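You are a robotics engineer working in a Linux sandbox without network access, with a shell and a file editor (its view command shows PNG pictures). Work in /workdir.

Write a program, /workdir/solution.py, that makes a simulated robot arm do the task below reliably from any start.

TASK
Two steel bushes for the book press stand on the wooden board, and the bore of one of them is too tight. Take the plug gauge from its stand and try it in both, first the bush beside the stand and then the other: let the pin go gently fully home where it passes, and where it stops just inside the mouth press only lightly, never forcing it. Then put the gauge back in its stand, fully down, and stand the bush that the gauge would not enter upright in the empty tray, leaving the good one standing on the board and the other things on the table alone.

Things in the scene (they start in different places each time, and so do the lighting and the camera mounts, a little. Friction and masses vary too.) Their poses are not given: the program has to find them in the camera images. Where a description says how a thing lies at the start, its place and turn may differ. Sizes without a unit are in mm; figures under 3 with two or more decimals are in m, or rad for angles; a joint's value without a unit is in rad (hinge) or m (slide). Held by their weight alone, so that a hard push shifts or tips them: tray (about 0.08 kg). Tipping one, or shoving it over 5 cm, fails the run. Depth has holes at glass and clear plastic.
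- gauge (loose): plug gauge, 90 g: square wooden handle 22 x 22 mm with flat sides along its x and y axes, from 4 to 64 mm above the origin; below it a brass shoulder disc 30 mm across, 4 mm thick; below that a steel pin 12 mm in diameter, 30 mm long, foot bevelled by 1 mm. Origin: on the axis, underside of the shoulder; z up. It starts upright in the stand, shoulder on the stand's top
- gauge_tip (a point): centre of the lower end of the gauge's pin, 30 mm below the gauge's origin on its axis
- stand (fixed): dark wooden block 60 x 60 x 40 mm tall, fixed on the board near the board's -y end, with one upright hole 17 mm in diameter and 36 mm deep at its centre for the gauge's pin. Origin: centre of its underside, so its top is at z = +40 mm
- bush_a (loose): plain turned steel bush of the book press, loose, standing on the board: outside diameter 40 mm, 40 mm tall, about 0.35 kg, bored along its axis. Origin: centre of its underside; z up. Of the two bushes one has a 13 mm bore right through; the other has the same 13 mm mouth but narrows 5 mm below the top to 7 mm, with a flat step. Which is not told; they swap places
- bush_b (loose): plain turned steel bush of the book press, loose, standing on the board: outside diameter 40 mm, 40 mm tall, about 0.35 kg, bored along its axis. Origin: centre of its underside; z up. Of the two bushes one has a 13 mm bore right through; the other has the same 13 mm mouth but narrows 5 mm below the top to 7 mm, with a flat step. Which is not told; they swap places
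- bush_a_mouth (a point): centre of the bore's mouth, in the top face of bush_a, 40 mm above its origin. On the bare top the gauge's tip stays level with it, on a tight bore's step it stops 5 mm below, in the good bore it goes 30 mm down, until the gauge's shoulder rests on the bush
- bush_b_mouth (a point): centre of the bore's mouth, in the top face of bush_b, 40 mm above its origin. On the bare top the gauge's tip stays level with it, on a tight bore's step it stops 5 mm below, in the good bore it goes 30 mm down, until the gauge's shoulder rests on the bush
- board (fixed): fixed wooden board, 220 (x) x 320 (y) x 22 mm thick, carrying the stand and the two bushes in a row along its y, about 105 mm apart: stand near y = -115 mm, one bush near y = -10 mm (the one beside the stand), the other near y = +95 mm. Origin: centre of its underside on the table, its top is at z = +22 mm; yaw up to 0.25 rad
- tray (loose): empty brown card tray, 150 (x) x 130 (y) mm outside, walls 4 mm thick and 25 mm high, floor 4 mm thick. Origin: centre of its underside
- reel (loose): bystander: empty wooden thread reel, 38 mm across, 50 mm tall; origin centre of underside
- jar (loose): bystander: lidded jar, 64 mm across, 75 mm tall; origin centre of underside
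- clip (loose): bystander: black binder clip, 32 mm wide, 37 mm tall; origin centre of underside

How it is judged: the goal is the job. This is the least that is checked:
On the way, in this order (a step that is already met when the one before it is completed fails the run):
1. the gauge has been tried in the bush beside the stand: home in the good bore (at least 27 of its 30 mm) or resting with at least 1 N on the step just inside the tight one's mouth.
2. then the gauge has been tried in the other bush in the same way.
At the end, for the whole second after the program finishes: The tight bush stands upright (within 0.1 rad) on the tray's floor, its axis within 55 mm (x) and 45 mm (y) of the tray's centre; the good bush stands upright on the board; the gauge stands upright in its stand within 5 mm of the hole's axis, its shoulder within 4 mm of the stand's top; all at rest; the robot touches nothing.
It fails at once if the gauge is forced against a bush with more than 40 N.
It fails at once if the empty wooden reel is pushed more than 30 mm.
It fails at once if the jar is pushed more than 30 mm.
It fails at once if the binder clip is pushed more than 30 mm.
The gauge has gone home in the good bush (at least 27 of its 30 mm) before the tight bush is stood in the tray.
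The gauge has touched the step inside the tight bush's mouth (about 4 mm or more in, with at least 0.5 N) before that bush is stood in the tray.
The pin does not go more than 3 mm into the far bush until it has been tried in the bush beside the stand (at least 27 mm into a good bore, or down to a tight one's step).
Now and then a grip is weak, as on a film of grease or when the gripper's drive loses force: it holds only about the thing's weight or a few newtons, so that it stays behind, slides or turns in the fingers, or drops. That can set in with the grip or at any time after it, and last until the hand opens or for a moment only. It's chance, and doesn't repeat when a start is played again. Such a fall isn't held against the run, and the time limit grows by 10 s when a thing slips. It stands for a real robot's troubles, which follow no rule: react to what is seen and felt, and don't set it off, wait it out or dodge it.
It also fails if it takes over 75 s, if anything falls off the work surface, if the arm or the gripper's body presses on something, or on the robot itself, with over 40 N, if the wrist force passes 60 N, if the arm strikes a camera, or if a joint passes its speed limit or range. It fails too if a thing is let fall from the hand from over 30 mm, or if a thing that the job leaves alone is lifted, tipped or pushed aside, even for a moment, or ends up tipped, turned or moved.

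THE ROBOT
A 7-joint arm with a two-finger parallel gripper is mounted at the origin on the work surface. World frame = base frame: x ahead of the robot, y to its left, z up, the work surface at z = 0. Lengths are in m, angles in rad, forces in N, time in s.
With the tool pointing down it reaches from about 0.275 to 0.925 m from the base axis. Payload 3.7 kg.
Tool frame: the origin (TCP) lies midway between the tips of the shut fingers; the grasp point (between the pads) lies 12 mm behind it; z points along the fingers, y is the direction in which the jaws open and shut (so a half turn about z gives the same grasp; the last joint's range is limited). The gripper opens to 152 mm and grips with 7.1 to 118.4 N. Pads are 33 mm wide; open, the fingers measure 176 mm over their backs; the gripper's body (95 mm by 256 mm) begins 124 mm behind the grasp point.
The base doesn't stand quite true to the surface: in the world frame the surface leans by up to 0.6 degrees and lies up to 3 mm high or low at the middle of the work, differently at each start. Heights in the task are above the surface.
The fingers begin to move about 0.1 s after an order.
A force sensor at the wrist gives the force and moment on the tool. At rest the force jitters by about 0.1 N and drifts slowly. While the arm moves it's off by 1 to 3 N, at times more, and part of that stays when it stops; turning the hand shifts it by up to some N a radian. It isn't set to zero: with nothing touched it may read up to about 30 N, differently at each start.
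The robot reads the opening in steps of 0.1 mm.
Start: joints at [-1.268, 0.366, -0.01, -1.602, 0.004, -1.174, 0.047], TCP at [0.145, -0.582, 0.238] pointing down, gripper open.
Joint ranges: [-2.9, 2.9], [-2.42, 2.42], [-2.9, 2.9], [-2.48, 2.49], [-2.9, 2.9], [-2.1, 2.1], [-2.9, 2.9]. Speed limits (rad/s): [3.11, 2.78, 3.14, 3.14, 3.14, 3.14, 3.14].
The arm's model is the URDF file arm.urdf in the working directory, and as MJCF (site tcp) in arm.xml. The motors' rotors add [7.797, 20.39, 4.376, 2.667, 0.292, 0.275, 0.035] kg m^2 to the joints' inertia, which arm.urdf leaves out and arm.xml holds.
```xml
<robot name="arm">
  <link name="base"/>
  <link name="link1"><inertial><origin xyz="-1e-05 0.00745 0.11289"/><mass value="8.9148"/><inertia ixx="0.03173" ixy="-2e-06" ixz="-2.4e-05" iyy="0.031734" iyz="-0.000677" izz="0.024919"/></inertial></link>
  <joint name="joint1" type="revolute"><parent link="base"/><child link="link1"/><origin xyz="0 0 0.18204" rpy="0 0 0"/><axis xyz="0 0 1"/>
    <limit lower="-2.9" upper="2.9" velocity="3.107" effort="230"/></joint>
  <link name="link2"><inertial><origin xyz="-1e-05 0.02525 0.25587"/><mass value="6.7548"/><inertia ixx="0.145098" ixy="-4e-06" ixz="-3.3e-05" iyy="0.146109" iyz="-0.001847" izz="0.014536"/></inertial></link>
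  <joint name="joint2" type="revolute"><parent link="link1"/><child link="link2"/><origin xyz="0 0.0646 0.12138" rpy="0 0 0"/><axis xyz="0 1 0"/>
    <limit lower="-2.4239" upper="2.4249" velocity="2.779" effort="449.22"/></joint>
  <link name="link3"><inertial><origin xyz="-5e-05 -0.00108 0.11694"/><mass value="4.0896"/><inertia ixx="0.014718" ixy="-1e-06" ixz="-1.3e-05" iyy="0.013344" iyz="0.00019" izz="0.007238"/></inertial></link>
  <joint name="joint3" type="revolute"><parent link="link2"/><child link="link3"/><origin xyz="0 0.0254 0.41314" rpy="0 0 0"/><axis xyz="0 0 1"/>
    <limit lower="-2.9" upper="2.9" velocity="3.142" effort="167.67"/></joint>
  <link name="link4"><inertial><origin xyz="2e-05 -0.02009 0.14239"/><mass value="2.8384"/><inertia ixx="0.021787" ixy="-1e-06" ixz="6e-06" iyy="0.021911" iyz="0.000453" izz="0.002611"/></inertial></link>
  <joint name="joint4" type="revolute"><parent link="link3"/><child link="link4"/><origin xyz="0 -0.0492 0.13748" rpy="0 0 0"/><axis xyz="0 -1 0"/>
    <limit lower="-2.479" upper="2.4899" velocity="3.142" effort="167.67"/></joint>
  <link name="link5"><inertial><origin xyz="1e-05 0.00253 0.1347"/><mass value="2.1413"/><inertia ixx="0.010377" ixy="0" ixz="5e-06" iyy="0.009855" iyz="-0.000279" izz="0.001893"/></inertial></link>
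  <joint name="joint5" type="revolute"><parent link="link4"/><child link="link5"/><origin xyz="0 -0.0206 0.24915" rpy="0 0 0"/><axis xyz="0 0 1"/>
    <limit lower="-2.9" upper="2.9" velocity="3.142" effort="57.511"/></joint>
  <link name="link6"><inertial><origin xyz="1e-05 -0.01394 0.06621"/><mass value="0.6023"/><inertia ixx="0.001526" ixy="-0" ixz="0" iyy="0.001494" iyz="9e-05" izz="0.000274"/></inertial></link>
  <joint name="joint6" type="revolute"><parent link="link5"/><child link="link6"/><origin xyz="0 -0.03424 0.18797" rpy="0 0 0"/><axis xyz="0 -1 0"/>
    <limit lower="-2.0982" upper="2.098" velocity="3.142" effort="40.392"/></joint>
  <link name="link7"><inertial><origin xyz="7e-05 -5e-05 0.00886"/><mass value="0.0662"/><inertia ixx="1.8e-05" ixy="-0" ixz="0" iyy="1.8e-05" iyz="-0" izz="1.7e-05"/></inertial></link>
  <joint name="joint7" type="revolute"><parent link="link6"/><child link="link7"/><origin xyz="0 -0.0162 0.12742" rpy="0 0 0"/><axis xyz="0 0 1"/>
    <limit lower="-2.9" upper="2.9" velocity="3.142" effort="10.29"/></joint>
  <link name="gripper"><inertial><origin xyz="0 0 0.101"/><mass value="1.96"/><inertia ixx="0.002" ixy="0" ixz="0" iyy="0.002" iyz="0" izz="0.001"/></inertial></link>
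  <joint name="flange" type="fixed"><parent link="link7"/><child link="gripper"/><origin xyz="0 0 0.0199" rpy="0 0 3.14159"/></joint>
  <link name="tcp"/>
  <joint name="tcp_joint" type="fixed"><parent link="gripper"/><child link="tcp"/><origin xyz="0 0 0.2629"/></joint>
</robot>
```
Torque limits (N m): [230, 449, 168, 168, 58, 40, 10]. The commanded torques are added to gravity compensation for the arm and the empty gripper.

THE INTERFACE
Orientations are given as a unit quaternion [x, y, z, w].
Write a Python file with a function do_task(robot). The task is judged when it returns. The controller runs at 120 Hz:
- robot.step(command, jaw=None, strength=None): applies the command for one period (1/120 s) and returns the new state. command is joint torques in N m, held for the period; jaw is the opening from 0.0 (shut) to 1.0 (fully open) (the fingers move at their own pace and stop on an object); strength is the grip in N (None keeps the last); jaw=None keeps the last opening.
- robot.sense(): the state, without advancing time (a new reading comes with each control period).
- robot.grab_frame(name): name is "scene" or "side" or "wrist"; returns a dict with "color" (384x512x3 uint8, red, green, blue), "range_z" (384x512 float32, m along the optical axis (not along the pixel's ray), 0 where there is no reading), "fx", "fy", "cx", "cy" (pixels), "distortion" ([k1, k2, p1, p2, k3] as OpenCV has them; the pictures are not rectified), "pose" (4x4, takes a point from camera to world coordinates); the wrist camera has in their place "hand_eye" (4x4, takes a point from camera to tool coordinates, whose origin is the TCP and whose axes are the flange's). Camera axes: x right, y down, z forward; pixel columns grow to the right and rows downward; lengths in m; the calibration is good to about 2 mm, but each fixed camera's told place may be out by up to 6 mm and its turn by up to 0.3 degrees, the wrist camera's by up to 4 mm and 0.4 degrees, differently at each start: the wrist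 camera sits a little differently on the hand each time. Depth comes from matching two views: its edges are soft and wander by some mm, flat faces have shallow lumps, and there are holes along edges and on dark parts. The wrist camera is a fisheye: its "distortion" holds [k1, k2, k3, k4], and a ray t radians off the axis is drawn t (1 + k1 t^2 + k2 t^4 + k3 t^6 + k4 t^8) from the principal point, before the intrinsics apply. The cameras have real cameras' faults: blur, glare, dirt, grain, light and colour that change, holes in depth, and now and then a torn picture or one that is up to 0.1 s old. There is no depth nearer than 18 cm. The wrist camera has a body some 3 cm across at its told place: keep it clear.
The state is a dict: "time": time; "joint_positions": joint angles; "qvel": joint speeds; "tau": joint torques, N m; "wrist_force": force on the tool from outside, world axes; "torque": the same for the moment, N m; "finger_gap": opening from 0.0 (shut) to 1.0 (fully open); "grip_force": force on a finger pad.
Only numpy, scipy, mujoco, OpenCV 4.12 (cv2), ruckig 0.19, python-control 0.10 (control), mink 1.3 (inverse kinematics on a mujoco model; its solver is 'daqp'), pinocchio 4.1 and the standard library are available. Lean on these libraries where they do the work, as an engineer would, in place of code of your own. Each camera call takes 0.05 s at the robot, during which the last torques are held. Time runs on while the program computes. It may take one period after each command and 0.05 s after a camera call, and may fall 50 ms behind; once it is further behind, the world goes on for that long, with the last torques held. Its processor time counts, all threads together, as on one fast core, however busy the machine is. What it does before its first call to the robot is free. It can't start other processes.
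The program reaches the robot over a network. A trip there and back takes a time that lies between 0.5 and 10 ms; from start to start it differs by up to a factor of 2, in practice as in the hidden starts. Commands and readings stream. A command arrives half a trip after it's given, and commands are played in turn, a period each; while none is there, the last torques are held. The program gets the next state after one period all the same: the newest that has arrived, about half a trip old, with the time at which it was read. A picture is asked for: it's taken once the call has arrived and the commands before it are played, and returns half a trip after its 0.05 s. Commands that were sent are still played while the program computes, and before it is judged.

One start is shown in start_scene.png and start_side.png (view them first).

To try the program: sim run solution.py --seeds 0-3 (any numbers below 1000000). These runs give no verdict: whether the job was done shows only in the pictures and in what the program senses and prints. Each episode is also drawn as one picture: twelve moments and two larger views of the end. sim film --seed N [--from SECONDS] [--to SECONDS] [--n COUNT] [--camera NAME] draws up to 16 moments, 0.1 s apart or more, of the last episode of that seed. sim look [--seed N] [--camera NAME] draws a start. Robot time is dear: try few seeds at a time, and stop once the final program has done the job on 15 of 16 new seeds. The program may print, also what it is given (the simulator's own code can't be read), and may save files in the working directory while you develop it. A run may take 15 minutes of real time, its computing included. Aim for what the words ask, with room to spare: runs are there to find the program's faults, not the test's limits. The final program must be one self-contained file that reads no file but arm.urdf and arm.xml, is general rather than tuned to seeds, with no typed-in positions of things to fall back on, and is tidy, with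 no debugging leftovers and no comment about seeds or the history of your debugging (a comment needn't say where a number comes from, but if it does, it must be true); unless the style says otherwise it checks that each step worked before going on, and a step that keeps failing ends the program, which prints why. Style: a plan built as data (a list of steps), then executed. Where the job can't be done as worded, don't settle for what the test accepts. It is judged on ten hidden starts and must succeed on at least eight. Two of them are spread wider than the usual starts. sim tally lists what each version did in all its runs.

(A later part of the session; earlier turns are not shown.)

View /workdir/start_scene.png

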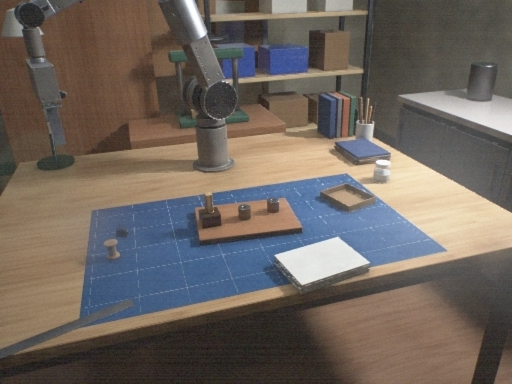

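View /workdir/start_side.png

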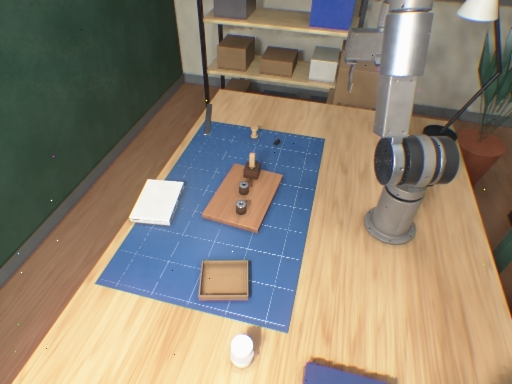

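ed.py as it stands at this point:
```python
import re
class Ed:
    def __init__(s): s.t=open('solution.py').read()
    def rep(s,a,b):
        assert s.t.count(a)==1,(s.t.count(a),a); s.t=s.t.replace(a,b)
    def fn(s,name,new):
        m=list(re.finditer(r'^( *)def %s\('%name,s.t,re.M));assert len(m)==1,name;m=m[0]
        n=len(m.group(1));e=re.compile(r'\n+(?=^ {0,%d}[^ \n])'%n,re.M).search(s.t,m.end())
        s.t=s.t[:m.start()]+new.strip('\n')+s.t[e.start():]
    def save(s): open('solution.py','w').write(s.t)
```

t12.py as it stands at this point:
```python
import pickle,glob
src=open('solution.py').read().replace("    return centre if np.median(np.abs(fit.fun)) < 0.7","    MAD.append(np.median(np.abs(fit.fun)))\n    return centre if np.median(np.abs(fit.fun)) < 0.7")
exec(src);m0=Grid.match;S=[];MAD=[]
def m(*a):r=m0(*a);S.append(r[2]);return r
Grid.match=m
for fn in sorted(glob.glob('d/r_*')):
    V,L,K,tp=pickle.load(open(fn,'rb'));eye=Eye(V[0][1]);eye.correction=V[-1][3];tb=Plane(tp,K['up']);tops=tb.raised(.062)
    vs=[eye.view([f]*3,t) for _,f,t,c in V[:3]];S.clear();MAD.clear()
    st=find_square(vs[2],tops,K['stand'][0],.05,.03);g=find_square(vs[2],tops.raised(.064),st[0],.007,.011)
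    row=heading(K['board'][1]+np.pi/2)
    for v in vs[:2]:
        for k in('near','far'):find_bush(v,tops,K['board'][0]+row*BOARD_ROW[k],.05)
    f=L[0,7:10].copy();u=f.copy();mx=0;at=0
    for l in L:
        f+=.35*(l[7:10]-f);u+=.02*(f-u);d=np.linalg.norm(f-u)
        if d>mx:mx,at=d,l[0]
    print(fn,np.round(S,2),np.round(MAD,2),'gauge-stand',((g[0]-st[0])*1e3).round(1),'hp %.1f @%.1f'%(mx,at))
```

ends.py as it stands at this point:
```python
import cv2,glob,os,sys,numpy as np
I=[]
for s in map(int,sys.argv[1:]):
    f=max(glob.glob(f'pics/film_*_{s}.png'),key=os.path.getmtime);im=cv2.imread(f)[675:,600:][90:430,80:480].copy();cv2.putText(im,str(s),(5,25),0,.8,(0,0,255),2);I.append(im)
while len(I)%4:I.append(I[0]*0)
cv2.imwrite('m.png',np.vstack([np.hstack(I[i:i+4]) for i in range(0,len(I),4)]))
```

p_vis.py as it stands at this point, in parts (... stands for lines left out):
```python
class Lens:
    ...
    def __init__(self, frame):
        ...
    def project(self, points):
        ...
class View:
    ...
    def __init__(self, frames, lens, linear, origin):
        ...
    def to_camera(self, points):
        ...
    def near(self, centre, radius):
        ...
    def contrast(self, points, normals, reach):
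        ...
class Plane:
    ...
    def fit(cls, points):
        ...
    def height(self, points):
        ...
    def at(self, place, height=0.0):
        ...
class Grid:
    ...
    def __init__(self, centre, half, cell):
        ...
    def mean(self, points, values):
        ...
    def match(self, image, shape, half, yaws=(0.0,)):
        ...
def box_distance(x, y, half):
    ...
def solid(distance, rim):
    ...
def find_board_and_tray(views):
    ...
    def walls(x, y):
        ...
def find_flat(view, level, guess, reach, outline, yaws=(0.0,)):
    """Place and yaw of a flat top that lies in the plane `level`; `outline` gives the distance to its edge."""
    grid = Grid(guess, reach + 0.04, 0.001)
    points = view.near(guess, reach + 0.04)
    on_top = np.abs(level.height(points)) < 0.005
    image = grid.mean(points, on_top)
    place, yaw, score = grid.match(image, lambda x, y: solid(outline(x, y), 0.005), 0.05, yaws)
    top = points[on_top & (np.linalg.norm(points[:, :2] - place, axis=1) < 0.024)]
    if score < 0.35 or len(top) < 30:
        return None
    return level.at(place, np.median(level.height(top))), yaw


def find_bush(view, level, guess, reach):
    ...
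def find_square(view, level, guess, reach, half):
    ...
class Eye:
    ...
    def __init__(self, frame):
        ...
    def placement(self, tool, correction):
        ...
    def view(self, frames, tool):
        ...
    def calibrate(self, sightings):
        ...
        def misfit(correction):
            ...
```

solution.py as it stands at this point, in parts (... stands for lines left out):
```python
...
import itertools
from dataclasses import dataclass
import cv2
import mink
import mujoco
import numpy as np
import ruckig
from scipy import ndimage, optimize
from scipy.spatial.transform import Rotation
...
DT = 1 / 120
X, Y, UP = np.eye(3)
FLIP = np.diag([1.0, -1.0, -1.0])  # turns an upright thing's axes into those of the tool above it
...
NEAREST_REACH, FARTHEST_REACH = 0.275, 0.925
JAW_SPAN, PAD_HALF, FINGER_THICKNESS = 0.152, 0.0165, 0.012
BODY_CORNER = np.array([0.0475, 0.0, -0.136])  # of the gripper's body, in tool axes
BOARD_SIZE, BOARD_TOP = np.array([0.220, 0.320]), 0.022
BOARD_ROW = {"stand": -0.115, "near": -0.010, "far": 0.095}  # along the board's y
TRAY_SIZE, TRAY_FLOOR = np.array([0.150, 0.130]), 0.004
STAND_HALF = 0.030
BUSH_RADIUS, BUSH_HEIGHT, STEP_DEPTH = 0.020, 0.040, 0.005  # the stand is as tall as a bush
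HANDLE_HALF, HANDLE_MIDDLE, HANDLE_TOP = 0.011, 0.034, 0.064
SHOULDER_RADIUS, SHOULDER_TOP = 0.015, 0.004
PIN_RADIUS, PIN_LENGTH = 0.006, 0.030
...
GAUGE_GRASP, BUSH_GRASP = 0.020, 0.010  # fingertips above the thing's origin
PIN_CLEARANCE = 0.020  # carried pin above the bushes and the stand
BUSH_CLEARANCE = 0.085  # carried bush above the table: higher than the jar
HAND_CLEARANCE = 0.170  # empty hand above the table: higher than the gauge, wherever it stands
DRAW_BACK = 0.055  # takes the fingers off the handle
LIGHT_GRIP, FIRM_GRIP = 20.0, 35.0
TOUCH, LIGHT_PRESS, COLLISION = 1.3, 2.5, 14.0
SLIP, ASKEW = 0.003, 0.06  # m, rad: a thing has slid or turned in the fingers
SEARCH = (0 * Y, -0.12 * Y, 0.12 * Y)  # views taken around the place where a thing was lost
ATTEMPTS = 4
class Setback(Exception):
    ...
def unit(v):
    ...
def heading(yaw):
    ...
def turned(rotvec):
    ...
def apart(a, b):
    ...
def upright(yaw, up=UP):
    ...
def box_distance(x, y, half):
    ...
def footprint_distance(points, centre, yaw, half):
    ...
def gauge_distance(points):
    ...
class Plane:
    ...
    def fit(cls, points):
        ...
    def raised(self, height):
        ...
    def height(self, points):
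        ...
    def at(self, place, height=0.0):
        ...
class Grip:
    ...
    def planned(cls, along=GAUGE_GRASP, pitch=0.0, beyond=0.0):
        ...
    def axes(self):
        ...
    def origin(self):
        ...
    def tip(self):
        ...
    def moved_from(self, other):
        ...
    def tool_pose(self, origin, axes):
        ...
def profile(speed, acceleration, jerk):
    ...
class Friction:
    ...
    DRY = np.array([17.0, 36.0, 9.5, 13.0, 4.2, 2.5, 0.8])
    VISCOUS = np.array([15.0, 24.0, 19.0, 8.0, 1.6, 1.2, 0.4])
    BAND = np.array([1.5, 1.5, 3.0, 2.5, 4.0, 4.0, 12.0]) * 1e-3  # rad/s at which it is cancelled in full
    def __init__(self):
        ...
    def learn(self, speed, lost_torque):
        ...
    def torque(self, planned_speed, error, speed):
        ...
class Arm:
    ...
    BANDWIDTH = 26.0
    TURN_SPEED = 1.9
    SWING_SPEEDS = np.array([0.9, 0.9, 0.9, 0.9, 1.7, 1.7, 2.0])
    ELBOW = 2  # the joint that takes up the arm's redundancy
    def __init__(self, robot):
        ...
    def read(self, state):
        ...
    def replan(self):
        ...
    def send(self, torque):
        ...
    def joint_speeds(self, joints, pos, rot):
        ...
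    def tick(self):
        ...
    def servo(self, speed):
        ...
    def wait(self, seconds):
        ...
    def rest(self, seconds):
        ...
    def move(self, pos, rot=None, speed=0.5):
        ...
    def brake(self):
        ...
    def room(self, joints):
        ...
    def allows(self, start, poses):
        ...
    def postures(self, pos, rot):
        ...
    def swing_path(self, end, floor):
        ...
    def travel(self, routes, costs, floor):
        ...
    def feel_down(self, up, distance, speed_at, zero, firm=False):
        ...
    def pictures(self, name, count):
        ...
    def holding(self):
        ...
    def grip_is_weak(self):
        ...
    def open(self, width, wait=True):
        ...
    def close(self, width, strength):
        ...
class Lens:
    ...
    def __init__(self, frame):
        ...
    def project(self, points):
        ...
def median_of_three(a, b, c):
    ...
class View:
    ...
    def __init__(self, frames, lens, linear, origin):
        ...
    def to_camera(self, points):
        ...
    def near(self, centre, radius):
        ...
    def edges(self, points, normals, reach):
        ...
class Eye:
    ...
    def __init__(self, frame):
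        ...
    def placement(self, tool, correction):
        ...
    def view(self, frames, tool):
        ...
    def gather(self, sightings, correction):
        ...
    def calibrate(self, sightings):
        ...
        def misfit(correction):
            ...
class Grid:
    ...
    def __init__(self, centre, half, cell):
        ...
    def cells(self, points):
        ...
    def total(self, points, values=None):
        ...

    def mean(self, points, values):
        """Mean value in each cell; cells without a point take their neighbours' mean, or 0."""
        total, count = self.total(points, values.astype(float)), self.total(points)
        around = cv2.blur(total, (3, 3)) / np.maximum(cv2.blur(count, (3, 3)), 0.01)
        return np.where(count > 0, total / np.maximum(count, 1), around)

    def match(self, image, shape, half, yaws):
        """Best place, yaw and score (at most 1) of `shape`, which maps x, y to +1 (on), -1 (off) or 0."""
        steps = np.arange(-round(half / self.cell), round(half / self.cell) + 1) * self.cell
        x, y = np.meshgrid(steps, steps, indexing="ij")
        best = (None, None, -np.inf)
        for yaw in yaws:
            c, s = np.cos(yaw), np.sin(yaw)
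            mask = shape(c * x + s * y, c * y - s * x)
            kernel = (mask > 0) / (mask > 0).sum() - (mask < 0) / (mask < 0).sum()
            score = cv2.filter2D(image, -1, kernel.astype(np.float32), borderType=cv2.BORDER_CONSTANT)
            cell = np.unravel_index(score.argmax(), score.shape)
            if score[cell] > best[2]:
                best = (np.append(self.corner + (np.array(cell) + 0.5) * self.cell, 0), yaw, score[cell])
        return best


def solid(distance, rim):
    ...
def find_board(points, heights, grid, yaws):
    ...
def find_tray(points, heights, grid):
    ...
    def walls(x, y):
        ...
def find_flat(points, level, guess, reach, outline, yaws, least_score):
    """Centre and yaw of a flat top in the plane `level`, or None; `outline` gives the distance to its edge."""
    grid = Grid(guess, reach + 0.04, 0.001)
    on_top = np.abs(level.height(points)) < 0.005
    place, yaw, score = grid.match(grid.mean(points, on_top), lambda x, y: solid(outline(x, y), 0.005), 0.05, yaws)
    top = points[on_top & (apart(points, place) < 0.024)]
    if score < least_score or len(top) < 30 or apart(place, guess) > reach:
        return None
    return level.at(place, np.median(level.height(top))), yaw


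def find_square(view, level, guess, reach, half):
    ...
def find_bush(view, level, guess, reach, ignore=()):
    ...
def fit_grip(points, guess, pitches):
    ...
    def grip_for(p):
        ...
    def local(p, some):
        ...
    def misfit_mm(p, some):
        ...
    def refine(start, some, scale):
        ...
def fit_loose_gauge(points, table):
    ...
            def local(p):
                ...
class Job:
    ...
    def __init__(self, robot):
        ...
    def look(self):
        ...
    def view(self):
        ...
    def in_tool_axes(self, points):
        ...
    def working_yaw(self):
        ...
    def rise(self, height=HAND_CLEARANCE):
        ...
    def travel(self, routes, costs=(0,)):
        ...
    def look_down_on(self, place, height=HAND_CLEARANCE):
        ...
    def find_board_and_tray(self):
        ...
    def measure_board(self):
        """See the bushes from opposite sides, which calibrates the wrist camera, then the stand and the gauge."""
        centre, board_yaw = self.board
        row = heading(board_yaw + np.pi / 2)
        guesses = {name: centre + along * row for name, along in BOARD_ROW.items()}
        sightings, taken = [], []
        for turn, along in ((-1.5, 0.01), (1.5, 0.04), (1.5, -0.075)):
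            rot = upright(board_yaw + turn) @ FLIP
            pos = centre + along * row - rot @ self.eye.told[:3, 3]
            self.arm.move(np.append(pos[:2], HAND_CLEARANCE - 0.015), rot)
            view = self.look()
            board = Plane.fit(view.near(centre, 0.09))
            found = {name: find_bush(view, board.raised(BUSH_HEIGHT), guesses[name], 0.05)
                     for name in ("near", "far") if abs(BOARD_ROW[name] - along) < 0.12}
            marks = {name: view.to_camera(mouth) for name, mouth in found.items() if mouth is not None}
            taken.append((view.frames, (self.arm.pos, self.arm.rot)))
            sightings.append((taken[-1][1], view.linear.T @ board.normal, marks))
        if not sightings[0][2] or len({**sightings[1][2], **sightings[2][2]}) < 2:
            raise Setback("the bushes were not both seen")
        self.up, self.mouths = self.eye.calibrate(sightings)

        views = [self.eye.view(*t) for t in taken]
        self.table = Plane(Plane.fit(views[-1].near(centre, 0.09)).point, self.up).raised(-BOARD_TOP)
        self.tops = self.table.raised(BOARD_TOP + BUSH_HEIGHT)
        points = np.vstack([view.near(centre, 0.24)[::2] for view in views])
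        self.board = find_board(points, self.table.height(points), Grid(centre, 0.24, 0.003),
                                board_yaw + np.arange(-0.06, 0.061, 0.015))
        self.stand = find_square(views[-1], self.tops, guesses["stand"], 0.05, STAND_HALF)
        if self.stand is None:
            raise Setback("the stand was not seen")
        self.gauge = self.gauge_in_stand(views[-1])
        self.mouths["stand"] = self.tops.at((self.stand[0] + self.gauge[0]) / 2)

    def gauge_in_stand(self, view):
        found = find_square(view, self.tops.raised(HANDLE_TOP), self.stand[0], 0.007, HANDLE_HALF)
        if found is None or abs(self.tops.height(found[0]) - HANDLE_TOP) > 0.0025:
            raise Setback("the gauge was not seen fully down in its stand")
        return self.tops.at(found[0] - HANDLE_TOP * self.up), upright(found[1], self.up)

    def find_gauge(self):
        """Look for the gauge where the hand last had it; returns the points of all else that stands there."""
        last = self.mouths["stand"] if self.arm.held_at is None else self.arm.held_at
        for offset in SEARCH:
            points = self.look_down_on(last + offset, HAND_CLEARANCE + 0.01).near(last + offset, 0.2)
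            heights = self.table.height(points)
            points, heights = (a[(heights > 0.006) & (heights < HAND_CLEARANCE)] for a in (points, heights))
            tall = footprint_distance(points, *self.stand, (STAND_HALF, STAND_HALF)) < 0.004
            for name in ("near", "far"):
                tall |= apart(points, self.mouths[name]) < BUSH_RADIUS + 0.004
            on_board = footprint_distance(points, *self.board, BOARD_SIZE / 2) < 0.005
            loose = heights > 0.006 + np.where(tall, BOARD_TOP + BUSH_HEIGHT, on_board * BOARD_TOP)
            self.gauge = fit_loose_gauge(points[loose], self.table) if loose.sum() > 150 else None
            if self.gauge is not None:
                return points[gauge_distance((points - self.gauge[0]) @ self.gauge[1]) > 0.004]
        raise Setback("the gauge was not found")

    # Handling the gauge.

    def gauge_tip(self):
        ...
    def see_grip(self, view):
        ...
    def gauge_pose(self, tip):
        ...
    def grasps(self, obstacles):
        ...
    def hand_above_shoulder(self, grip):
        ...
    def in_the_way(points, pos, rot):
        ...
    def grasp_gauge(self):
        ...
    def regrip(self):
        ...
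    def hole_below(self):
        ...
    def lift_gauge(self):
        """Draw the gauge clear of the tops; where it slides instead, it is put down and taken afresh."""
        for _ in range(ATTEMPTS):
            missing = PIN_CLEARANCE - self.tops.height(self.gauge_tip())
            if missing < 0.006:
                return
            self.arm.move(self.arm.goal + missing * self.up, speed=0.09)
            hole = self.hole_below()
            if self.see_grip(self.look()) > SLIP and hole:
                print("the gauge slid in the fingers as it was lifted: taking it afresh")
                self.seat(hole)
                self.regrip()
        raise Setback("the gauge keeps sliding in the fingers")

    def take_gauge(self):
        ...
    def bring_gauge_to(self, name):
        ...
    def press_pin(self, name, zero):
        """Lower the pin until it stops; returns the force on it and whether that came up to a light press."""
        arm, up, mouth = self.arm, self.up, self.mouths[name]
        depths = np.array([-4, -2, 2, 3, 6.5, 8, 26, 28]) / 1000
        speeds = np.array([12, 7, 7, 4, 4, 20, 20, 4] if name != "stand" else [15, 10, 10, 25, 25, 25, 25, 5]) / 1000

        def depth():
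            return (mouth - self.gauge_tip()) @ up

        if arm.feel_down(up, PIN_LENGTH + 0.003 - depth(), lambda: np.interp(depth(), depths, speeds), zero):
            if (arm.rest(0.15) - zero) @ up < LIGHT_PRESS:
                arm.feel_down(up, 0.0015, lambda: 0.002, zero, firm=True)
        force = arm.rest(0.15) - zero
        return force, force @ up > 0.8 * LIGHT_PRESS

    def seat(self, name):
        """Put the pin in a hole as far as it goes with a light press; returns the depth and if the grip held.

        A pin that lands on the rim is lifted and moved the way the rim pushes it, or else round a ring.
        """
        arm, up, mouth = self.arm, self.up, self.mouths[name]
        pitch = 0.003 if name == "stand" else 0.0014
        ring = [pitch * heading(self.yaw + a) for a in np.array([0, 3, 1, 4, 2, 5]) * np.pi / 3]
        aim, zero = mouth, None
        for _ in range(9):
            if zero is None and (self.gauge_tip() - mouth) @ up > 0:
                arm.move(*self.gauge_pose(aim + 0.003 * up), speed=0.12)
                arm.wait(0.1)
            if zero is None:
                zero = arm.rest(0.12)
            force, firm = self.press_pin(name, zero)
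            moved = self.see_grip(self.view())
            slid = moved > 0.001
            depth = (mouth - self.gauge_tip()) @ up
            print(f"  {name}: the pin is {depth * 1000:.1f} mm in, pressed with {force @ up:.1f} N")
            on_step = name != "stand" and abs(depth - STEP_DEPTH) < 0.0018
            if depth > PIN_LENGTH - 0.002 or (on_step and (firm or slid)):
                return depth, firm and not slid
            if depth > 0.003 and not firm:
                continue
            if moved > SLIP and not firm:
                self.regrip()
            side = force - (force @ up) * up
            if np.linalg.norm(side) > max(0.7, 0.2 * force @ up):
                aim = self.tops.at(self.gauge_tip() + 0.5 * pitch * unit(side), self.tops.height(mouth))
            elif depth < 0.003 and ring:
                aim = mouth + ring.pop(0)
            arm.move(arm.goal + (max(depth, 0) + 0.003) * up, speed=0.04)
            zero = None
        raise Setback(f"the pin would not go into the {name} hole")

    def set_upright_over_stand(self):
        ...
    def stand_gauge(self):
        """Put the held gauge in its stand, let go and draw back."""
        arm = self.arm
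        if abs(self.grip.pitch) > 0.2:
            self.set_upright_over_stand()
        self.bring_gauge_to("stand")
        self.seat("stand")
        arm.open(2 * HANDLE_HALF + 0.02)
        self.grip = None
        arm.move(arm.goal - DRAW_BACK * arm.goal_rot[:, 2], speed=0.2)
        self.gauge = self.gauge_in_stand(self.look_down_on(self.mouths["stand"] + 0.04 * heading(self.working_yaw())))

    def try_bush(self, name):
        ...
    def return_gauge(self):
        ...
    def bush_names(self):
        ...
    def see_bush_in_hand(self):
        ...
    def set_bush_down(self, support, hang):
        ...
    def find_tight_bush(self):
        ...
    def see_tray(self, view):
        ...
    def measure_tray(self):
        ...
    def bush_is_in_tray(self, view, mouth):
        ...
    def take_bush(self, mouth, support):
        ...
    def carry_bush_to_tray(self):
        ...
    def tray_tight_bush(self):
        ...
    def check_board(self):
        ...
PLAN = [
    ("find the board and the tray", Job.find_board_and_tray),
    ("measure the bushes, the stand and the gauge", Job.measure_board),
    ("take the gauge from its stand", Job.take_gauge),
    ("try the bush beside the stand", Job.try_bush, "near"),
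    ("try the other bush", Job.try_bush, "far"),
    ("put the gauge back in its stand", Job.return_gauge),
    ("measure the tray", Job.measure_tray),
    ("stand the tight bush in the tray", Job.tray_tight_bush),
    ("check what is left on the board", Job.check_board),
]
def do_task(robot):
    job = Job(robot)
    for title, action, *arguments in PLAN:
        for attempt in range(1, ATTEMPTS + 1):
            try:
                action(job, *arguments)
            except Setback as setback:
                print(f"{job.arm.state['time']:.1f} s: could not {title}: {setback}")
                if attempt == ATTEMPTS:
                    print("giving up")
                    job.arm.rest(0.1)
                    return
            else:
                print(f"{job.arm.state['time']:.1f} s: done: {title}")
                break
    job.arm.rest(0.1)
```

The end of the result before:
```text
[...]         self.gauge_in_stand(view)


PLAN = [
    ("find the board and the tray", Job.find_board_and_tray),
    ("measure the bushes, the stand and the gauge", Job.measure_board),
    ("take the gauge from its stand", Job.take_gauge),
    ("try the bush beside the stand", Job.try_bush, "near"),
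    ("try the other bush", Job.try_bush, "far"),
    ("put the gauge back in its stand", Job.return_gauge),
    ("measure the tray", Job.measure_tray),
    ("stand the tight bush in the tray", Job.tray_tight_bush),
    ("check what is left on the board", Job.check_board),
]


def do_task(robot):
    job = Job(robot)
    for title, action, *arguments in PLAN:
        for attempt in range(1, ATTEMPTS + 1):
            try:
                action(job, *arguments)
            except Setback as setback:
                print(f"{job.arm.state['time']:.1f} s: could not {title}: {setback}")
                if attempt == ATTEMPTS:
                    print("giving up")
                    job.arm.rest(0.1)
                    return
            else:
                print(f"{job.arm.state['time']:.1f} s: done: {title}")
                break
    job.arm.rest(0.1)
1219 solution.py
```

```bash
cd /workdir; python - <<'E'
from ed import *
e=Ed()
e.rep('''            if zero is None and (self.gauge_tip() - mouth) @ up > 0:
                arm.move(*self.gauge_pose(aim + 0.003 * up), speed=0.12)
                arm.wait(0.1)
            if zero is None:
                zero''','''            if zero is None:
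                if (self.gauge_tip() - mouth) @ up > 0:
                    arm.move(*self.gauge_pose(aim + 0.003 * up), speed=0.12)
                    arm.wait(0.1)
                zero''')
e.rep('''        pitch = 0.003 if name == "stand" else 0.0014
        ring = [pitch *''','''        stride = 0.003 if name == "stand" else 0.0014
        ring = [stride *''')
e.rep('0.5 * pitch * unit','0.5 * stride * unit')
e.rep('> SLIP and hole:','> SLIP and hole and abs(self.grip.pitch) < LEANING:')
e.rep('if abs(self.grip.pitch) > 0.2:','if abs(self.grip.pitch) > LEANING:')
e.rep('SEARCH = ','LEANING = 0.2  # rad: beyond this the hand must swing round to set the gauge upright\nSEARCH = ')
e.rep('''            if self.gauge is not None:
                return points[gauge_distance((points - self.gauge[0]) @ self.gauge[1]) > 0.004]
''','''            if self.gauge is not None:
                origin, axes = self.gauge
                if axes[:, 2] @ self.up > np.cos(0.08):  # it can't rest at so small a tilt: it stands upright
                    self.gauge = (origin + HANDLE_TOP * (axes[:, 2] - self.up),
                                  upright(np.arctan2(axes[1, 0], axes[0, 0]), self.up))
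                return points[gauge_distance((points - origin) @ axes) > 0.004]
''')
e.rep('''        depths = np.array([-4''','''        # Slow where the pin may stop: on the rim, on the step and at home (mm, mm/s).
        depths = np.array([-4''')
e.rep('print("giving up")','print(f"giving up: this step has failed {ATTEMPTS} times")')
e.save()
E
sed -n '1,/^class Job/p' solution.py | sed -n '1,55p;150,480p'; grep -n '^class\|^def' solution.py | wc -l; grep -o 'def [a-z_]*' solution.py | sort | uniq -d
```

```text
"""Try two bushes with a plug gauge, put the gauge back and stand the tight bush in the tray.

The fixed cameras give the rough places of the board and the tray. The wrist camera, calibrated on
the spot, measures the bushes, the stand and how things sit in the fingers. The wrist force sensor
ends every lowering. The job is the list of steps in PLAN, at the end of the file.
"""
import itertools
from dataclasses import dataclass

import cv2
import mink
import mujoco
import numpy as np
import ruckig
from scipy import ndimage, optimize
from scipy.spatial.transform import Rotation

cv2.setNumThreads(1)

DT = 1 / 120
X, Y, UP = np.eye(3)
FLIP = np.diag([1.0, -1.0, -1.0])  # turns an upright thing's axes into those of the tool above it

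# Sizes (m).
NEAREST_REACH, FARTHEST_REACH = 0.275, 0.925
JAW_SPAN, PAD_HALF, FINGER_THICKNESS = 0.152, 0.0165, 0.012
BODY_CORNER = np.array([0.0475, 0.0, -0.136])  # of the gripper's body, in tool axes
BOARD_SIZE, BOARD_TOP = np.array([0.220, 0.320]), 0.022
BOARD_ROW = {"stand": -0.115, "near": -0.010, "far": 0.095}  # along the board's y
TRAY_SIZE, TRAY_FLOOR = np.array([0.150, 0.130]), 0.004
STAND_HALF = 0.030
BUSH_RADIUS, BUSH_HEIGHT, STEP_DEPTH = 0.020, 0.040, 0.005  # the stand is as tall as a bush
HANDLE_HALF, HANDLE_MIDDLE, HANDLE_TOP = 0.011, 0.034, 0.064
SHOULDER_RADIUS, SHOULDER_TOP = 0.015, 0.004
PIN_RADIUS, PIN_LENGTH = 0.006, 0.030

# How the job is done (m, N).
GAUGE_GRASP, BUSH_GRASP = 0.020, 0.010  # fingertips above the thing's origin
PIN_CLEARANCE = 0.020  # carried pin above the bushes and the stand
BUSH_CLEARANCE = 0.085  # carried bush above the table: higher than the jar
HAND_CLEARANCE = 0.170  # empty hand above the table: higher than the gauge, wherever it stands
DRAW_BACK = 0.055  # takes the fingers off the handle
LIGHT_GRIP, FIRM_GRIP = 20.0, 35.0
TOUCH, LIGHT_PRESS, COLLISION = 1.3, 2.5, 14.0
SLIP, ASKEW = 0.003, 0.06  # m, rad: a thing has slid or turned in the fingers
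LEANING = 0.2  # rad: beyond this the hand must swing round to set the gauge upright
SEARCH = (0 * Y, -0.12 * Y, 0.12 * Y)  # views taken around the place where a thing was lost
ATTEMPTS = 4


class Setback(Exception):
    """A step did not work; it may be tried again."""


# ---------------------------------------------------------------- geometry

    @property
    def tip(self):
        return self.origin - PIN_LENGTH * self.axes[:, 2]

    def moved_from(self, other):
        return np.linalg.norm(self.tip - other.tip)

    def tool_pose(self, origin, axes):
        """Where the tool is when the gauge has this origin and these axes."""
        rot = axes @ self.axes.T
        return origin - rot @ self.origin, rot


# ---------------------------------------------------------------- the arm

def profile(speed, acceleration, jerk):
    """Jerk-limited progress from 0 to 1, one value a control period."""
    move = ruckig.InputParameter(1)
    move.target_position = [1.0]
    move.max_velocity, move.max_acceleration, move.max_jerk = [speed], [acceleration], [jerk]
    path = ruckig.Trajectory(1)
    ruckig.Ruckig(1).calculate(move, path)
    times = np.minimum(np.arange(DT, path.duration + DT, DT), path.duration)
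    return [path.at_time(t)[0][0] for t in times]


class Friction:
    """Joint friction (dry and viscous), learnt while the arm moves, and the torque that cancels it."""

    DRY = np.array([17.0, 36.0, 9.5, 13.0, 4.2, 2.5, 0.8])
    VISCOUS = np.array([15.0, 24.0, 19.0, 8.0, 1.6, 1.2, 0.4])
    BAND = np.array([1.5, 1.5, 3.0, 2.5, 4.0, 4.0, 12.0]) * 1e-3  # rad/s at which it is cancelled in full

    def __init__(self):
        self.fit = np.stack([self.DRY, self.VISCOUS], 1)
        self.normal = np.tile(np.diag([3.0, 0.1]), (7, 1, 1))
        self.moment = np.einsum("jab,jb->ja", self.normal, self.fit)
        self.nudge = np.zeros(7)

    def learn(self, speed, lost_torque):
        terms = np.stack([np.sign(speed), speed], 1) * (np.abs(speed) > 0.03)[:, None]
        self.normal += terms[:, :, None] * terms[:, None, :]
        self.moment += terms * lost_torque[:, None]
        self.fit = np.linalg.solve(self.normal, self.moment[..., None])[..., 0]

    def torque(self, planned_speed, error, speed):
        """A joint that should move but sticks gets a growing nudge until it breaks away."""
        wish = np.clip((planned_speed + 15 * error) / self.BAND, -1, 1)
        stuck = (np.abs(speed) < 0.0015) & (np.abs(wish) == 1)
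        self.nudge = np.where(stuck, np.minimum(self.nudge + 6 * DT, 0.45), 0.5 * self.nudge)
        return self.fit[:, 0] * wish * (0.98 + self.nudge) + self.fit[:, 1] * planned_speed


class Arm:
    """Computed-torque servo that makes the tool follow `goal` and `goal_rot`, and the gripper."""

    BANDWIDTH = 26.0
    TURN_SPEED = 1.9
    SWING_SPEEDS = np.array([0.9, 0.9, 0.9, 0.9, 1.7, 1.7, 2.0])
    ELBOW = 2  # the joint that takes up the arm's redundancy

    def __init__(self, robot):
        self.robot = robot
        self.model = mujoco.MjModel.from_xml_path("arm.xml")
        self.data = mujoco.MjData(self.model)
        self.inertia, self.gravity = np.zeros((7, 7)), np.zeros(7)
        self.friction = Friction()
        self.ik = mink.Configuration(self.model)
        self.reach = mink.FrameTask("tcp", "site", position_cost=1.0, orientation_cost=0.3)
        self.elbow = mink.PostureTask(self.model, cost=0.05 * np.eye(7)[self.ELBOW])
        self.read(robot.sense())
        self.force = np.array(self.state["wrist_force"])
        self.jaw, self.strength = 1.0, LIGHT_GRIP
        self.held_width, self.held_at = None, None
        self.replan()

    def read(self, state):
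        self.state, data = state, self.data
        data.qpos[:], data.qvel[:] = state["joint_positions"], 0
        mujoco.mj_forward(self.model, data)
        self.gravity[:] = data.qfrc_bias
        data.qvel[:] = state["qvel"]
        mujoco.mj_forward(self.model, data)
        mujoco.mj_fullM(self.model, data, self.inertia)
        self.pos, self.rot = data.site_xpos[0].copy(), data.site_xmat[0].reshape(3, 3).copy()
        self.gap = state["finger_gap"] * JAW_SPAN

    def replan(self):
        """Make the goal the place where the arm is."""
        self.ik.update(self.state["joint_positions"])
        self.elbow.set_target(self.ik.q)
        self.planned = [(self.ik.q, np.zeros(7))] * 3
        self.integral = np.zeros(7)
        self.goal, self.goal_rot = self.pos.copy(), self.rot.copy()

    def send(self, torque):
        self.read(self.robot.step(torque, self.jaw, self.strength))
        self.force += 0.35 * (self.state["wrist_force"] - self.force)
        if self.holding and self.state["grip_force"] > 0:
            self.held_at = self.pos

    def joint_speeds(self, joints, pos, rot):
        """The speeds that take the configuration `joints` to a tool pose in one period."""
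        self.reach.set_target(mink.SE3.from_rotation_and_translation(mink.SO3.from_matrix(rot), pos))
        return mink.solve_ik(joints, [self.reach, self.elbow], DT, "daqp", damping=1e-5, limits=[])

    def tick(self):
        self.servo(self.joint_speeds(self.ik, self.goal, self.goal_rot))

    def servo(self, speed):
        """Advance the plan by one period and track it. The readings are old, so they are held against an older plan."""
        self.ik.integrate_inplace(speed, DT)
        self.planned = self.planned[1:] + [(self.ik.q, speed)]
        (due, speed0), (_, speed1), _ = self.planned
        before, w = self.state, self.BANDWIDTH
        error = due - before["joint_positions"]
        self.integral = 0.98 * self.integral + error * DT
        wanted = ((speed - speed1) / DT + w * w * (error + 3 * self.integral)
                  + 1.4 * w * ((speed0 + speed1) / 2 - before["qvel"]))
        self.send(self.inertia @ wanted + self.data.qfrc_bias - self.gravity
                  + self.friction.torque((speed + speed1) / 2, error, before["qvel"]))
        now = self.state
        if abs(now["time"] - before["time"] - DT) < 0.1 * DT:
            inertial = self.inertia @ (now["qvel"] - before["qvel"]) / DT
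            self.friction.learn(now["qvel"], now["tau"] - self.data.qfrc_bias - inertial)

    def wait(self, seconds):
        for _ in range(round(seconds / DT)):
            self.tick()

    def rest(self, seconds):
        """Let the joints' friction hold the arm, so that it presses no further; returns the mean force."""
        forces = []
        for _ in range(round(seconds / DT)):
            self.send(np.zeros(7))
            forces.append(self.state["wrist_force"])
        self.replan()
        return np.mean(forces[len(forces) // 2:], 0)

    def move(self, pos, rot=None, speed=0.5):
        """Straight move of the tool, given up at a sudden force or near a joint's limit."""
        start, start_rot = self.goal, self.goal_rot
        turn = Rotation.from_matrix((start_rot if rot is None else rot) @ start_rot.T).as_rotvec()
        limits = np.minimum(np.minimum([speed, 1.5, 10.0], speed * np.array([1, 8, 80]))
                            / max(np.linalg.norm(pos - start), 1e-4),
                            self.TURN_SPEED * np.array([1, 3, 20]) / max(np.linalg.norm(turn), 1e-4))
        usual = self.force.copy()
        for s in profile(*limits):
            self.goal, self.goal_rot = start + s * (pos - start), turned(s * turn) @ start_rot
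            self.tick()
            usual += 0.02 * (self.force - usual)
            joints, joint_speed = self.planned[-1]
            if self.room(joints + 0.1 * joint_speed) < min(0.02, self.room(joints)):
                self.brake()
                raise Setback("a joint came near its limit")
            if np.linalg.norm(self.force - usual) > COLLISION:
                self.brake()
                self.move(self.goal + 0.003 * unit(start - pos + 1e-6 * UP), speed=0.05)
                raise Setback("the hand ran into something")

    def brake(self):
        self.replan()
        self.wait(0.2)

    def room(self, joints):
        return (self.model.jnt_range[:, 1] - np.abs(joints)).min()

    def allows(self, start, poses):
        """Whether straight moves from the joint angles `start` keep clear of the limits and of singularities."""
        joints = mink.Configuration(self.model, start)
        self.elbow.set_target(start)
        for pos, rot in poses:
            tool = joints.get_transform_frame_to_world("tcp", "site")
            from_pos, from_rot = tool.translation().copy(), tool.rotation().as_matrix()
            turn = Rotation.from_matrix(rot @ from_rot.T).as_rotvec()
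            seconds = max(np.linalg.norm(turn) / self.TURN_SPEED, np.linalg.norm(pos - from_pos) / 0.5, 0.02)
            count = int(seconds / 0.06) + 1
            for s in np.arange(1, count + 1) / count:
                speed = self.joint_speeds(joints, from_pos + s * (pos - from_pos), turned(s * turn) @ from_rot)
                joints.integrate_inplace(speed, DT)
                if self.room(joints.q) < 0.05 or np.abs(speed).max() * DT * count / seconds > 2.7:
                    return False
        return True

    def postures(self, pos, rot):
        """Joint angles that give a tool pose, for several places of the elbow."""
        for elbow in (0.0,) if rot[2, 2] < -0.99 else (0.0, -0.8, 0.8):
            wrist = pos - 0.4 * rot[:, 2]
            seed = np.array([np.arctan2(wrist[1], wrist[0]) - 0.7 * elbow, 0.4, elbow, -1.9, 0.0, -0.8, 0.0])
            joints = mink.Configuration(self.model, seed)
            tool_x = joints.get_transform_frame_to_world("tcp", "site").rotation().as_matrix().T @ rot[:, 0]
            joints.update(np.append(seed[:6], np.arctan2(tool_x[1], tool_x[0])))
            self.elbow.set_target(seed)
            for _ in range(25):
                step = self.joint_speeds(joints, pos, rot) * DT
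                joints.update((joints.q + step / max(1, np.abs(step).max() / 0.4) + np.pi) % (2 * np.pi) - np.pi)
                if np.abs(step).max() < 1e-3:
                    if self.room(joints.q) > 0.08 and 0.15 < abs(joints.q[5]) < 1.8 and joints.q[3] < 0:
                        yield joints.q
                    break

    def swing_path(self, end, floor):
        """Joint angles, a period apart, on an arc to `end` that keeps the tool above `floor`; None if none does."""
        start, joints = self.ik.q, mink.Configuration(self.model)
        for arch in (0.0, 0.08, 0.16, 0.25, 0.35):  # rad by which the shoulder leans back half way
            seconds = max(np.abs((end - start) / self.SWING_SPEEDS).max(), 5 * arch, 0.05)
            s = np.array(profile(*np.array([1, 2.5, 15]) / seconds))[:, None]
            path = start + s * (end - start) - arch * np.sin(np.pi * s) * np.eye(7)[1]
            for q in path[::12]:
                joints.update(q)
                if joints.get_transform_frame_to_world("tcp", "site").translation()[2] < floor:
                    break
            else:
                return path
        return None

    def travel(self, routes, costs, floor):
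        """Go to the first pose of a route, from where straight moves reach its others; returns the route's index.

        Where a straight move to the first route won't do, the joints swing, above the height `floor`, to the
        route whose time and cost (s) add up to the least.
        """
        if abs(self.ik.q[self.ELBOW]) < 0.1 and self.allows(self.ik.q, routes[0]):
            self.move(*routes[0][0])
            return 0
        self.rest(0.05)
        options = [(costs[index] + np.abs((q - self.ik.q) / self.SWING_SPEEDS).max(), index, q)
                   for index, route in enumerate(routes) for q in self.postures(*route[0])]
        for _, index, end in sorted(options, key=lambda option: option[0]):
            path = self.swing_path(end, floor) if self.allows(end, routes[index]) else None
            if path is not None:
                for q in path:
                    self.servo((q - self.ik.q) / DT)
                self.elbow.set_target(end)
                self.goal, self.goal_rot = routes[index][0]
                return index
        self.replan()
        raise Setback("the arm can't reach the pose")

    def feel_down(self, up, distance, speed_at, zero, firm=False):
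        """Lower the tool until it is pushed back, giving way to side forces; False if nothing was met.

        `speed_at()` is the speed for the present height and `zero` the force read with nothing touched.
        A faint but lasting force counts as a touch, unless `firm`.
        """
        end, speed, lasting = self.goal @ up - distance, 0.0, 0.0
        while self.goal @ up > end:
            force = self.force - zero
            push = force @ up
            lasting += 0.12 * (push - lasting)
            if push > LIGHT_PRESS + 60 * speed or (lasting > TOUCH + 30 * speed and not firm):
                return True
            side = force - push * up
            give = np.clip(np.linalg.norm(side) - 1.2, 0, 3) * 0.001 * unit(side + 1e-9)
            speed += np.clip(speed_at() - speed, -0.25 * DT, 0.15 * DT)
            self.goal = self.goal + (give - speed * up) * DT
            self.tick()
        return False

    def pictures(self, name, count):
        self.send(np.zeros(7))
        frames = [self.robot.grab_frame(name) for _ in range(count)]
        self.read(self.robot.sense())
        return frames

    @property
    def holding(self):
        return self.held_width is not None and self.gap > self.held_width - 0.004

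    @property
    def grip_is_weak(self):
        return self.state["grip_force"] < 0.8 * self.strength

    def open(self, width, wait=True):
        self.held_width, self.jaw = None, width / JAW_SPAN
        if wait:
            self.rest(0.15)
            for _ in range(30):
                if abs(self.gap - width) < 0.002:
                    return
                self.rest(0.05)
            raise Setback("the fingers did not open")

    def close(self, width, strength):
        """Grip a thing of this width."""
        self.jaw, self.strength = 0.0, strength
        force, gaps = self.force.copy(), [self.gap]
        while len(gaps) * DT < 0.3 or (gaps[-12] - gaps[-1] > 0.0002 and len(gaps) * DT < 2):
            self.tick()
            gaps.append(self.gap)
            if self.gap < width - 0.003 or np.linalg.norm(self.force - force) > COLLISION:
                self.open(width + 0.012)
                raise Setback("the fingers did not shut cleanly")
        if self.gap > width + 0.003:
            self.open(self.gap + 0.012)
            raise Setback("the fingers stopped too far apart")
        self.held_width, self.held_at = width, self.pos


# ---------------------------------------------------------------- pictures

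class Lens:
    """A camera's intrinsics."""

    def __init__(self, frame):
        self.matrix = np.array([[frame["fx"], 0, frame["cx"]], [0, frame["fy"], frame["cy"]], [0, 0, 1]])
        self.distortion = np.asarray(frame["distortion"], float)
        self.model = cv2.fisheye if "hand_eye" in frame else cv2
        rows, columns = frame["range_z"].shape
        pixels = np.dstack(np.meshgrid(np.arange(columns), np.arange(rows))).astype(float)
        flat = self.model.undistortPoints(pixels.reshape(-1, 1, 2), self.matrix, self.distortion)
        self.rays = np.dstack([flat.reshape(rows, columns, 2), np.ones((rows, columns))]).astype(np.float32)

    def project(self, points):
        flat = np.ascontiguousarray(points, float).reshape(-1, 1, 3)
        pixels = self.model.projectPoints(flat, np.zeros(3), np.zeros(3), self.matrix, self.distortion)[0]
        return pixels.reshape(points.shape[:-1] + (2,)).astype(np.float32)


def median_of_three(a, b, c):
    return np.maximum(np.minimum(a, b), np.minimum(np.maximum(a, b), c))


class View:
    """Three frames merged, which drops a torn or old one, and placed in the world by `linear @ point + origin`."""

    def __init__(self, frames, lens, linear, origin):
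        self.frames, self.lens, self.linear, self.origin = frames, lens, linear, origin
        self.color = median_of_three(*(f["color"] for f in frames)).astype(np.float32)
        depth = median_of_three(*(f["range_z"] for f in frames))
29
def __init__
def local
def travel
def view
```

```bash
cd /workdir; python - <<'E'
from ed import *
e=Ed()
e.rep('''    def match(self, image, shape, half, yaws):
        """Best place, yaw and score (at most 1) of `shape`, which maps x, y to +1 (on), -1 (off) or 0."""
''','''    def match(self, image, shape, half, yaws, reach=np.inf):
        """Best place, yaw and score (at most 1) of `shape`, within `reach` of the grid's centre.

        `shape` maps x and y, up to `half`, to +1 (on), -1 (off) or 0.
        """
        offsets = (np.arange(self.size) + 0.5 - self.size / 2) * self.cell
        too_far = np.hypot(offsets[:, None], offsets) > reach
''')
e.rep('''            cell = np.unravel''','''            score[too_far] = -1
            cell = np.unravel''')
e.rep('''grid.match(grid.mean(points, on_top), lambda x, y: solid(outline(x, y), 0.005), 0.05, yaws)''','''grid.match(grid.mean(points, on_top), lambda x, y: solid(outline(x, y), 0.005),
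                                   0.05, yaws, reach)''')
e.rep(' or len(top) < 30 or apart(place, guess) > reach:',' or len(top) < 30:')
e.rep('guesses[name], 0.05)','guesses[name], 0.06)')
e.rep('guesses["stand"], 0.05,','guesses["stand"], 0.06,')
e.rep('''self.stand[0], 0.007, HANDLE_HALF)
        if found is None or abs(self.tops.height(found[0]) - HANDLE_TOP) > 0.0025:''','''self.stand[0], 0.02, HANDLE_HALF)
        if (found is None or apart(found[0], self.stand[0]) > 0.006
                or abs(self.tops.height(found[0]) - HANDLE_TOP) > 0.0025):''')
e.save()
E
python t12.py | head -4; awk 'length>120{print FNR}' solution.py; md5sum solution.py; sim run solution.py --seeds 100-107 | grep -v -e 'done: [fmtp]' -e drawn -e printed -e 'done: stand'; python ends.py 100 101 102 103 104 105 106 107
```

View /workdir/m.png

```text
d/r_1.pkl [0.56 0.91 0.79 0.84 0.79 0.84] [0.16 0.12 0.17 0.16] gauge-stand [-0.5  0.5 63.6] hp 10.0 @37.8
d/r_125.pkl [0.59 0.9  0.79 0.85 0.79 0.82] [0.14 0.17 0.19 0.12] gauge-stand [-0.5  0.5 63.3] hp 9.0 @37.8
d/r_191.pkl [0.56 0.89 0.79 0.88 0.77 0.87] [0.2  0.2  0.37 0.16] gauge-stand [ 0.5 -0.5 63.8] hp 6.6 @37.1
d/r_201.pkl [0.58 0.89 0.8  0.84 0.81 0.81] [0.22 0.12 0.24 0.21] gauge-stand [ 0.5  0.5 63.6] hp 5.5 @36.9
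79c8455d39c6e39b26b265da33d2f8ef  solution.py
seed 100: ran (45.29 s, 0.9 s of it while the program computed)
  peaks (forces smoothed over 0.04 s; joint_speed as a share of its limit): {'wrist_N': 6.17, 'joint_speed': 0.64}
    the gauge slid in the fingers as it was carried
      near: the pin is 30.0 mm in, pressed with 5.2 N
    the near bush is good
      far: the pin is 5.3 mm in, pressed with 4.4 N
    the fingers don't hold the gauge well: taking it afresh
      far: the pin is 5.3 mm in, pressed with 4.7 N
    the far bush is tight
      stand: the pin is 30.6 mm in, pressed with 6.3 N
    43.8 s: done: check what is left on the board
seed 101: ran (43.05 s, 0.89 s of it while the program computed)
  peaks (forces smoothed over 0.04 s; joint_speed as a share of its limit): {'wrist_N': 7.46, 'joint_speed': 0.65}
      near: the pin is 29.9 mm in, pressed with 5.6 N
    the near bush is good
      far: the pin is 4.9 mm in, pressed with 4.7 N
    the far bush is tight
      stand: the pin is 29.9 mm in, pressed with 6.2 N
    41.6 s: done: check what is left on the board
seed 102: ran (43.25 s, 0.92 s of it while the program computed)
  peaks (forces smoothed over 0.04 s; joint_speed as a share of its limit): {'wrist_N': 5.45, 'joint_speed': 0.65}
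      near: the pin is 29.2 mm in, pressed with 5.1 N
    the near bush is good
      far: the pin is 4.4 mm in, pressed with 4.5 N
    the far bush is tight
      stand: the pin is 29.2 mm in, pressed with 5.8 N
    41.8 s: done: check what is left on the board
seed 103: ran (63.14 s, 1.06 s of it while the program computed)
  peaks (forces smoothed over 0.04 s; joint_speed as a share of its limit): {'wrist_N': 5.72, 'joint_speed': 0.66}
    10.0 s: could not take the gauge from its stand: the gauge has left the fingers
      stand: the pin is 30.0 mm in, pressed with 5.7 N
      near: the pin is 4.9 mm in, pressed with 4.7 N
    the near bush is tight
      far: the pin is 30.0 mm in, pressed with 5.5 N
    the far bush is good
      stand: the pin is 30.0 mm in, pressed with 5.1 N
    61.7 s: done: check what is left on the board
seed 104: ran (43.42 s, 0.83 s of it while the program computed)
  peaks (forces smoothed over 0.04 s; joint_speed as a share of its limit): {'wrist_N': 7.27, 'joint_speed': 0.64}
      near: the pin is 5.0 mm in, pressed with 4.9 N
    the near bush is tight
      far: the pin is 30.0 mm in, pressed with 6.3 N
    the far bush is good
      stand: the pin is 30.0 mm in, pressed with 8.2 N
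    41.9 s: done: check what is left on the board
seed 105: ran (43.18 s, 0.86 s of it while the program computed)
  peaks (forces smoothed over 0.04 s; joint_speed as a share of its limit): {'wrist_N': 5.81, 'joint_speed': 0.64}
      near: the pin is 5.0 mm in, pressed with 4.8 N
    the near bush is tight
      far: the pin is 30.0 mm in, pressed with 5.0 N
    the far bush is good
      stand: the pin is 30.2 mm in, pressed with 6.7 N
    41.7 s: done: check what is left on the board
seed 106: ran (43.5 s, 0.82 s of it while the program computed)
  peaks (forces smoothed over 0.04 s; joint_speed as a share of its limit): {'wrist_N': 6.77, 'joint_speed': 0.64}
      near: the pin is 4.6 mm in, pressed with 4.7 N
    the near bush is tight
      far: the pin is 29.5 mm in, pressed with 5.4 N
    the far bush is good
      stand: the pin is 29.4 mm in, pressed with 6.0 N
    42.0 s: done: check what is left on the board
seed 107: ran (42.98 s, 0.84 s of it while the program computed)
  peaks (forces smoothed over 0.04 s; joint_speed as a share of its limit): {'wrist_N': 6.45, 'joint_speed': 0.65}
      near: the pin is 30.3 mm in, pressed with 6.3 N
    the near bush is good
      far: the pin is 5.4 mm in, pressed with 5.1 N
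    the far bush is tight
      stand: the pin is 30.6 mm in, pressed with 6.8 N
    41.5 s: done: check what is left on the board
8 run
```

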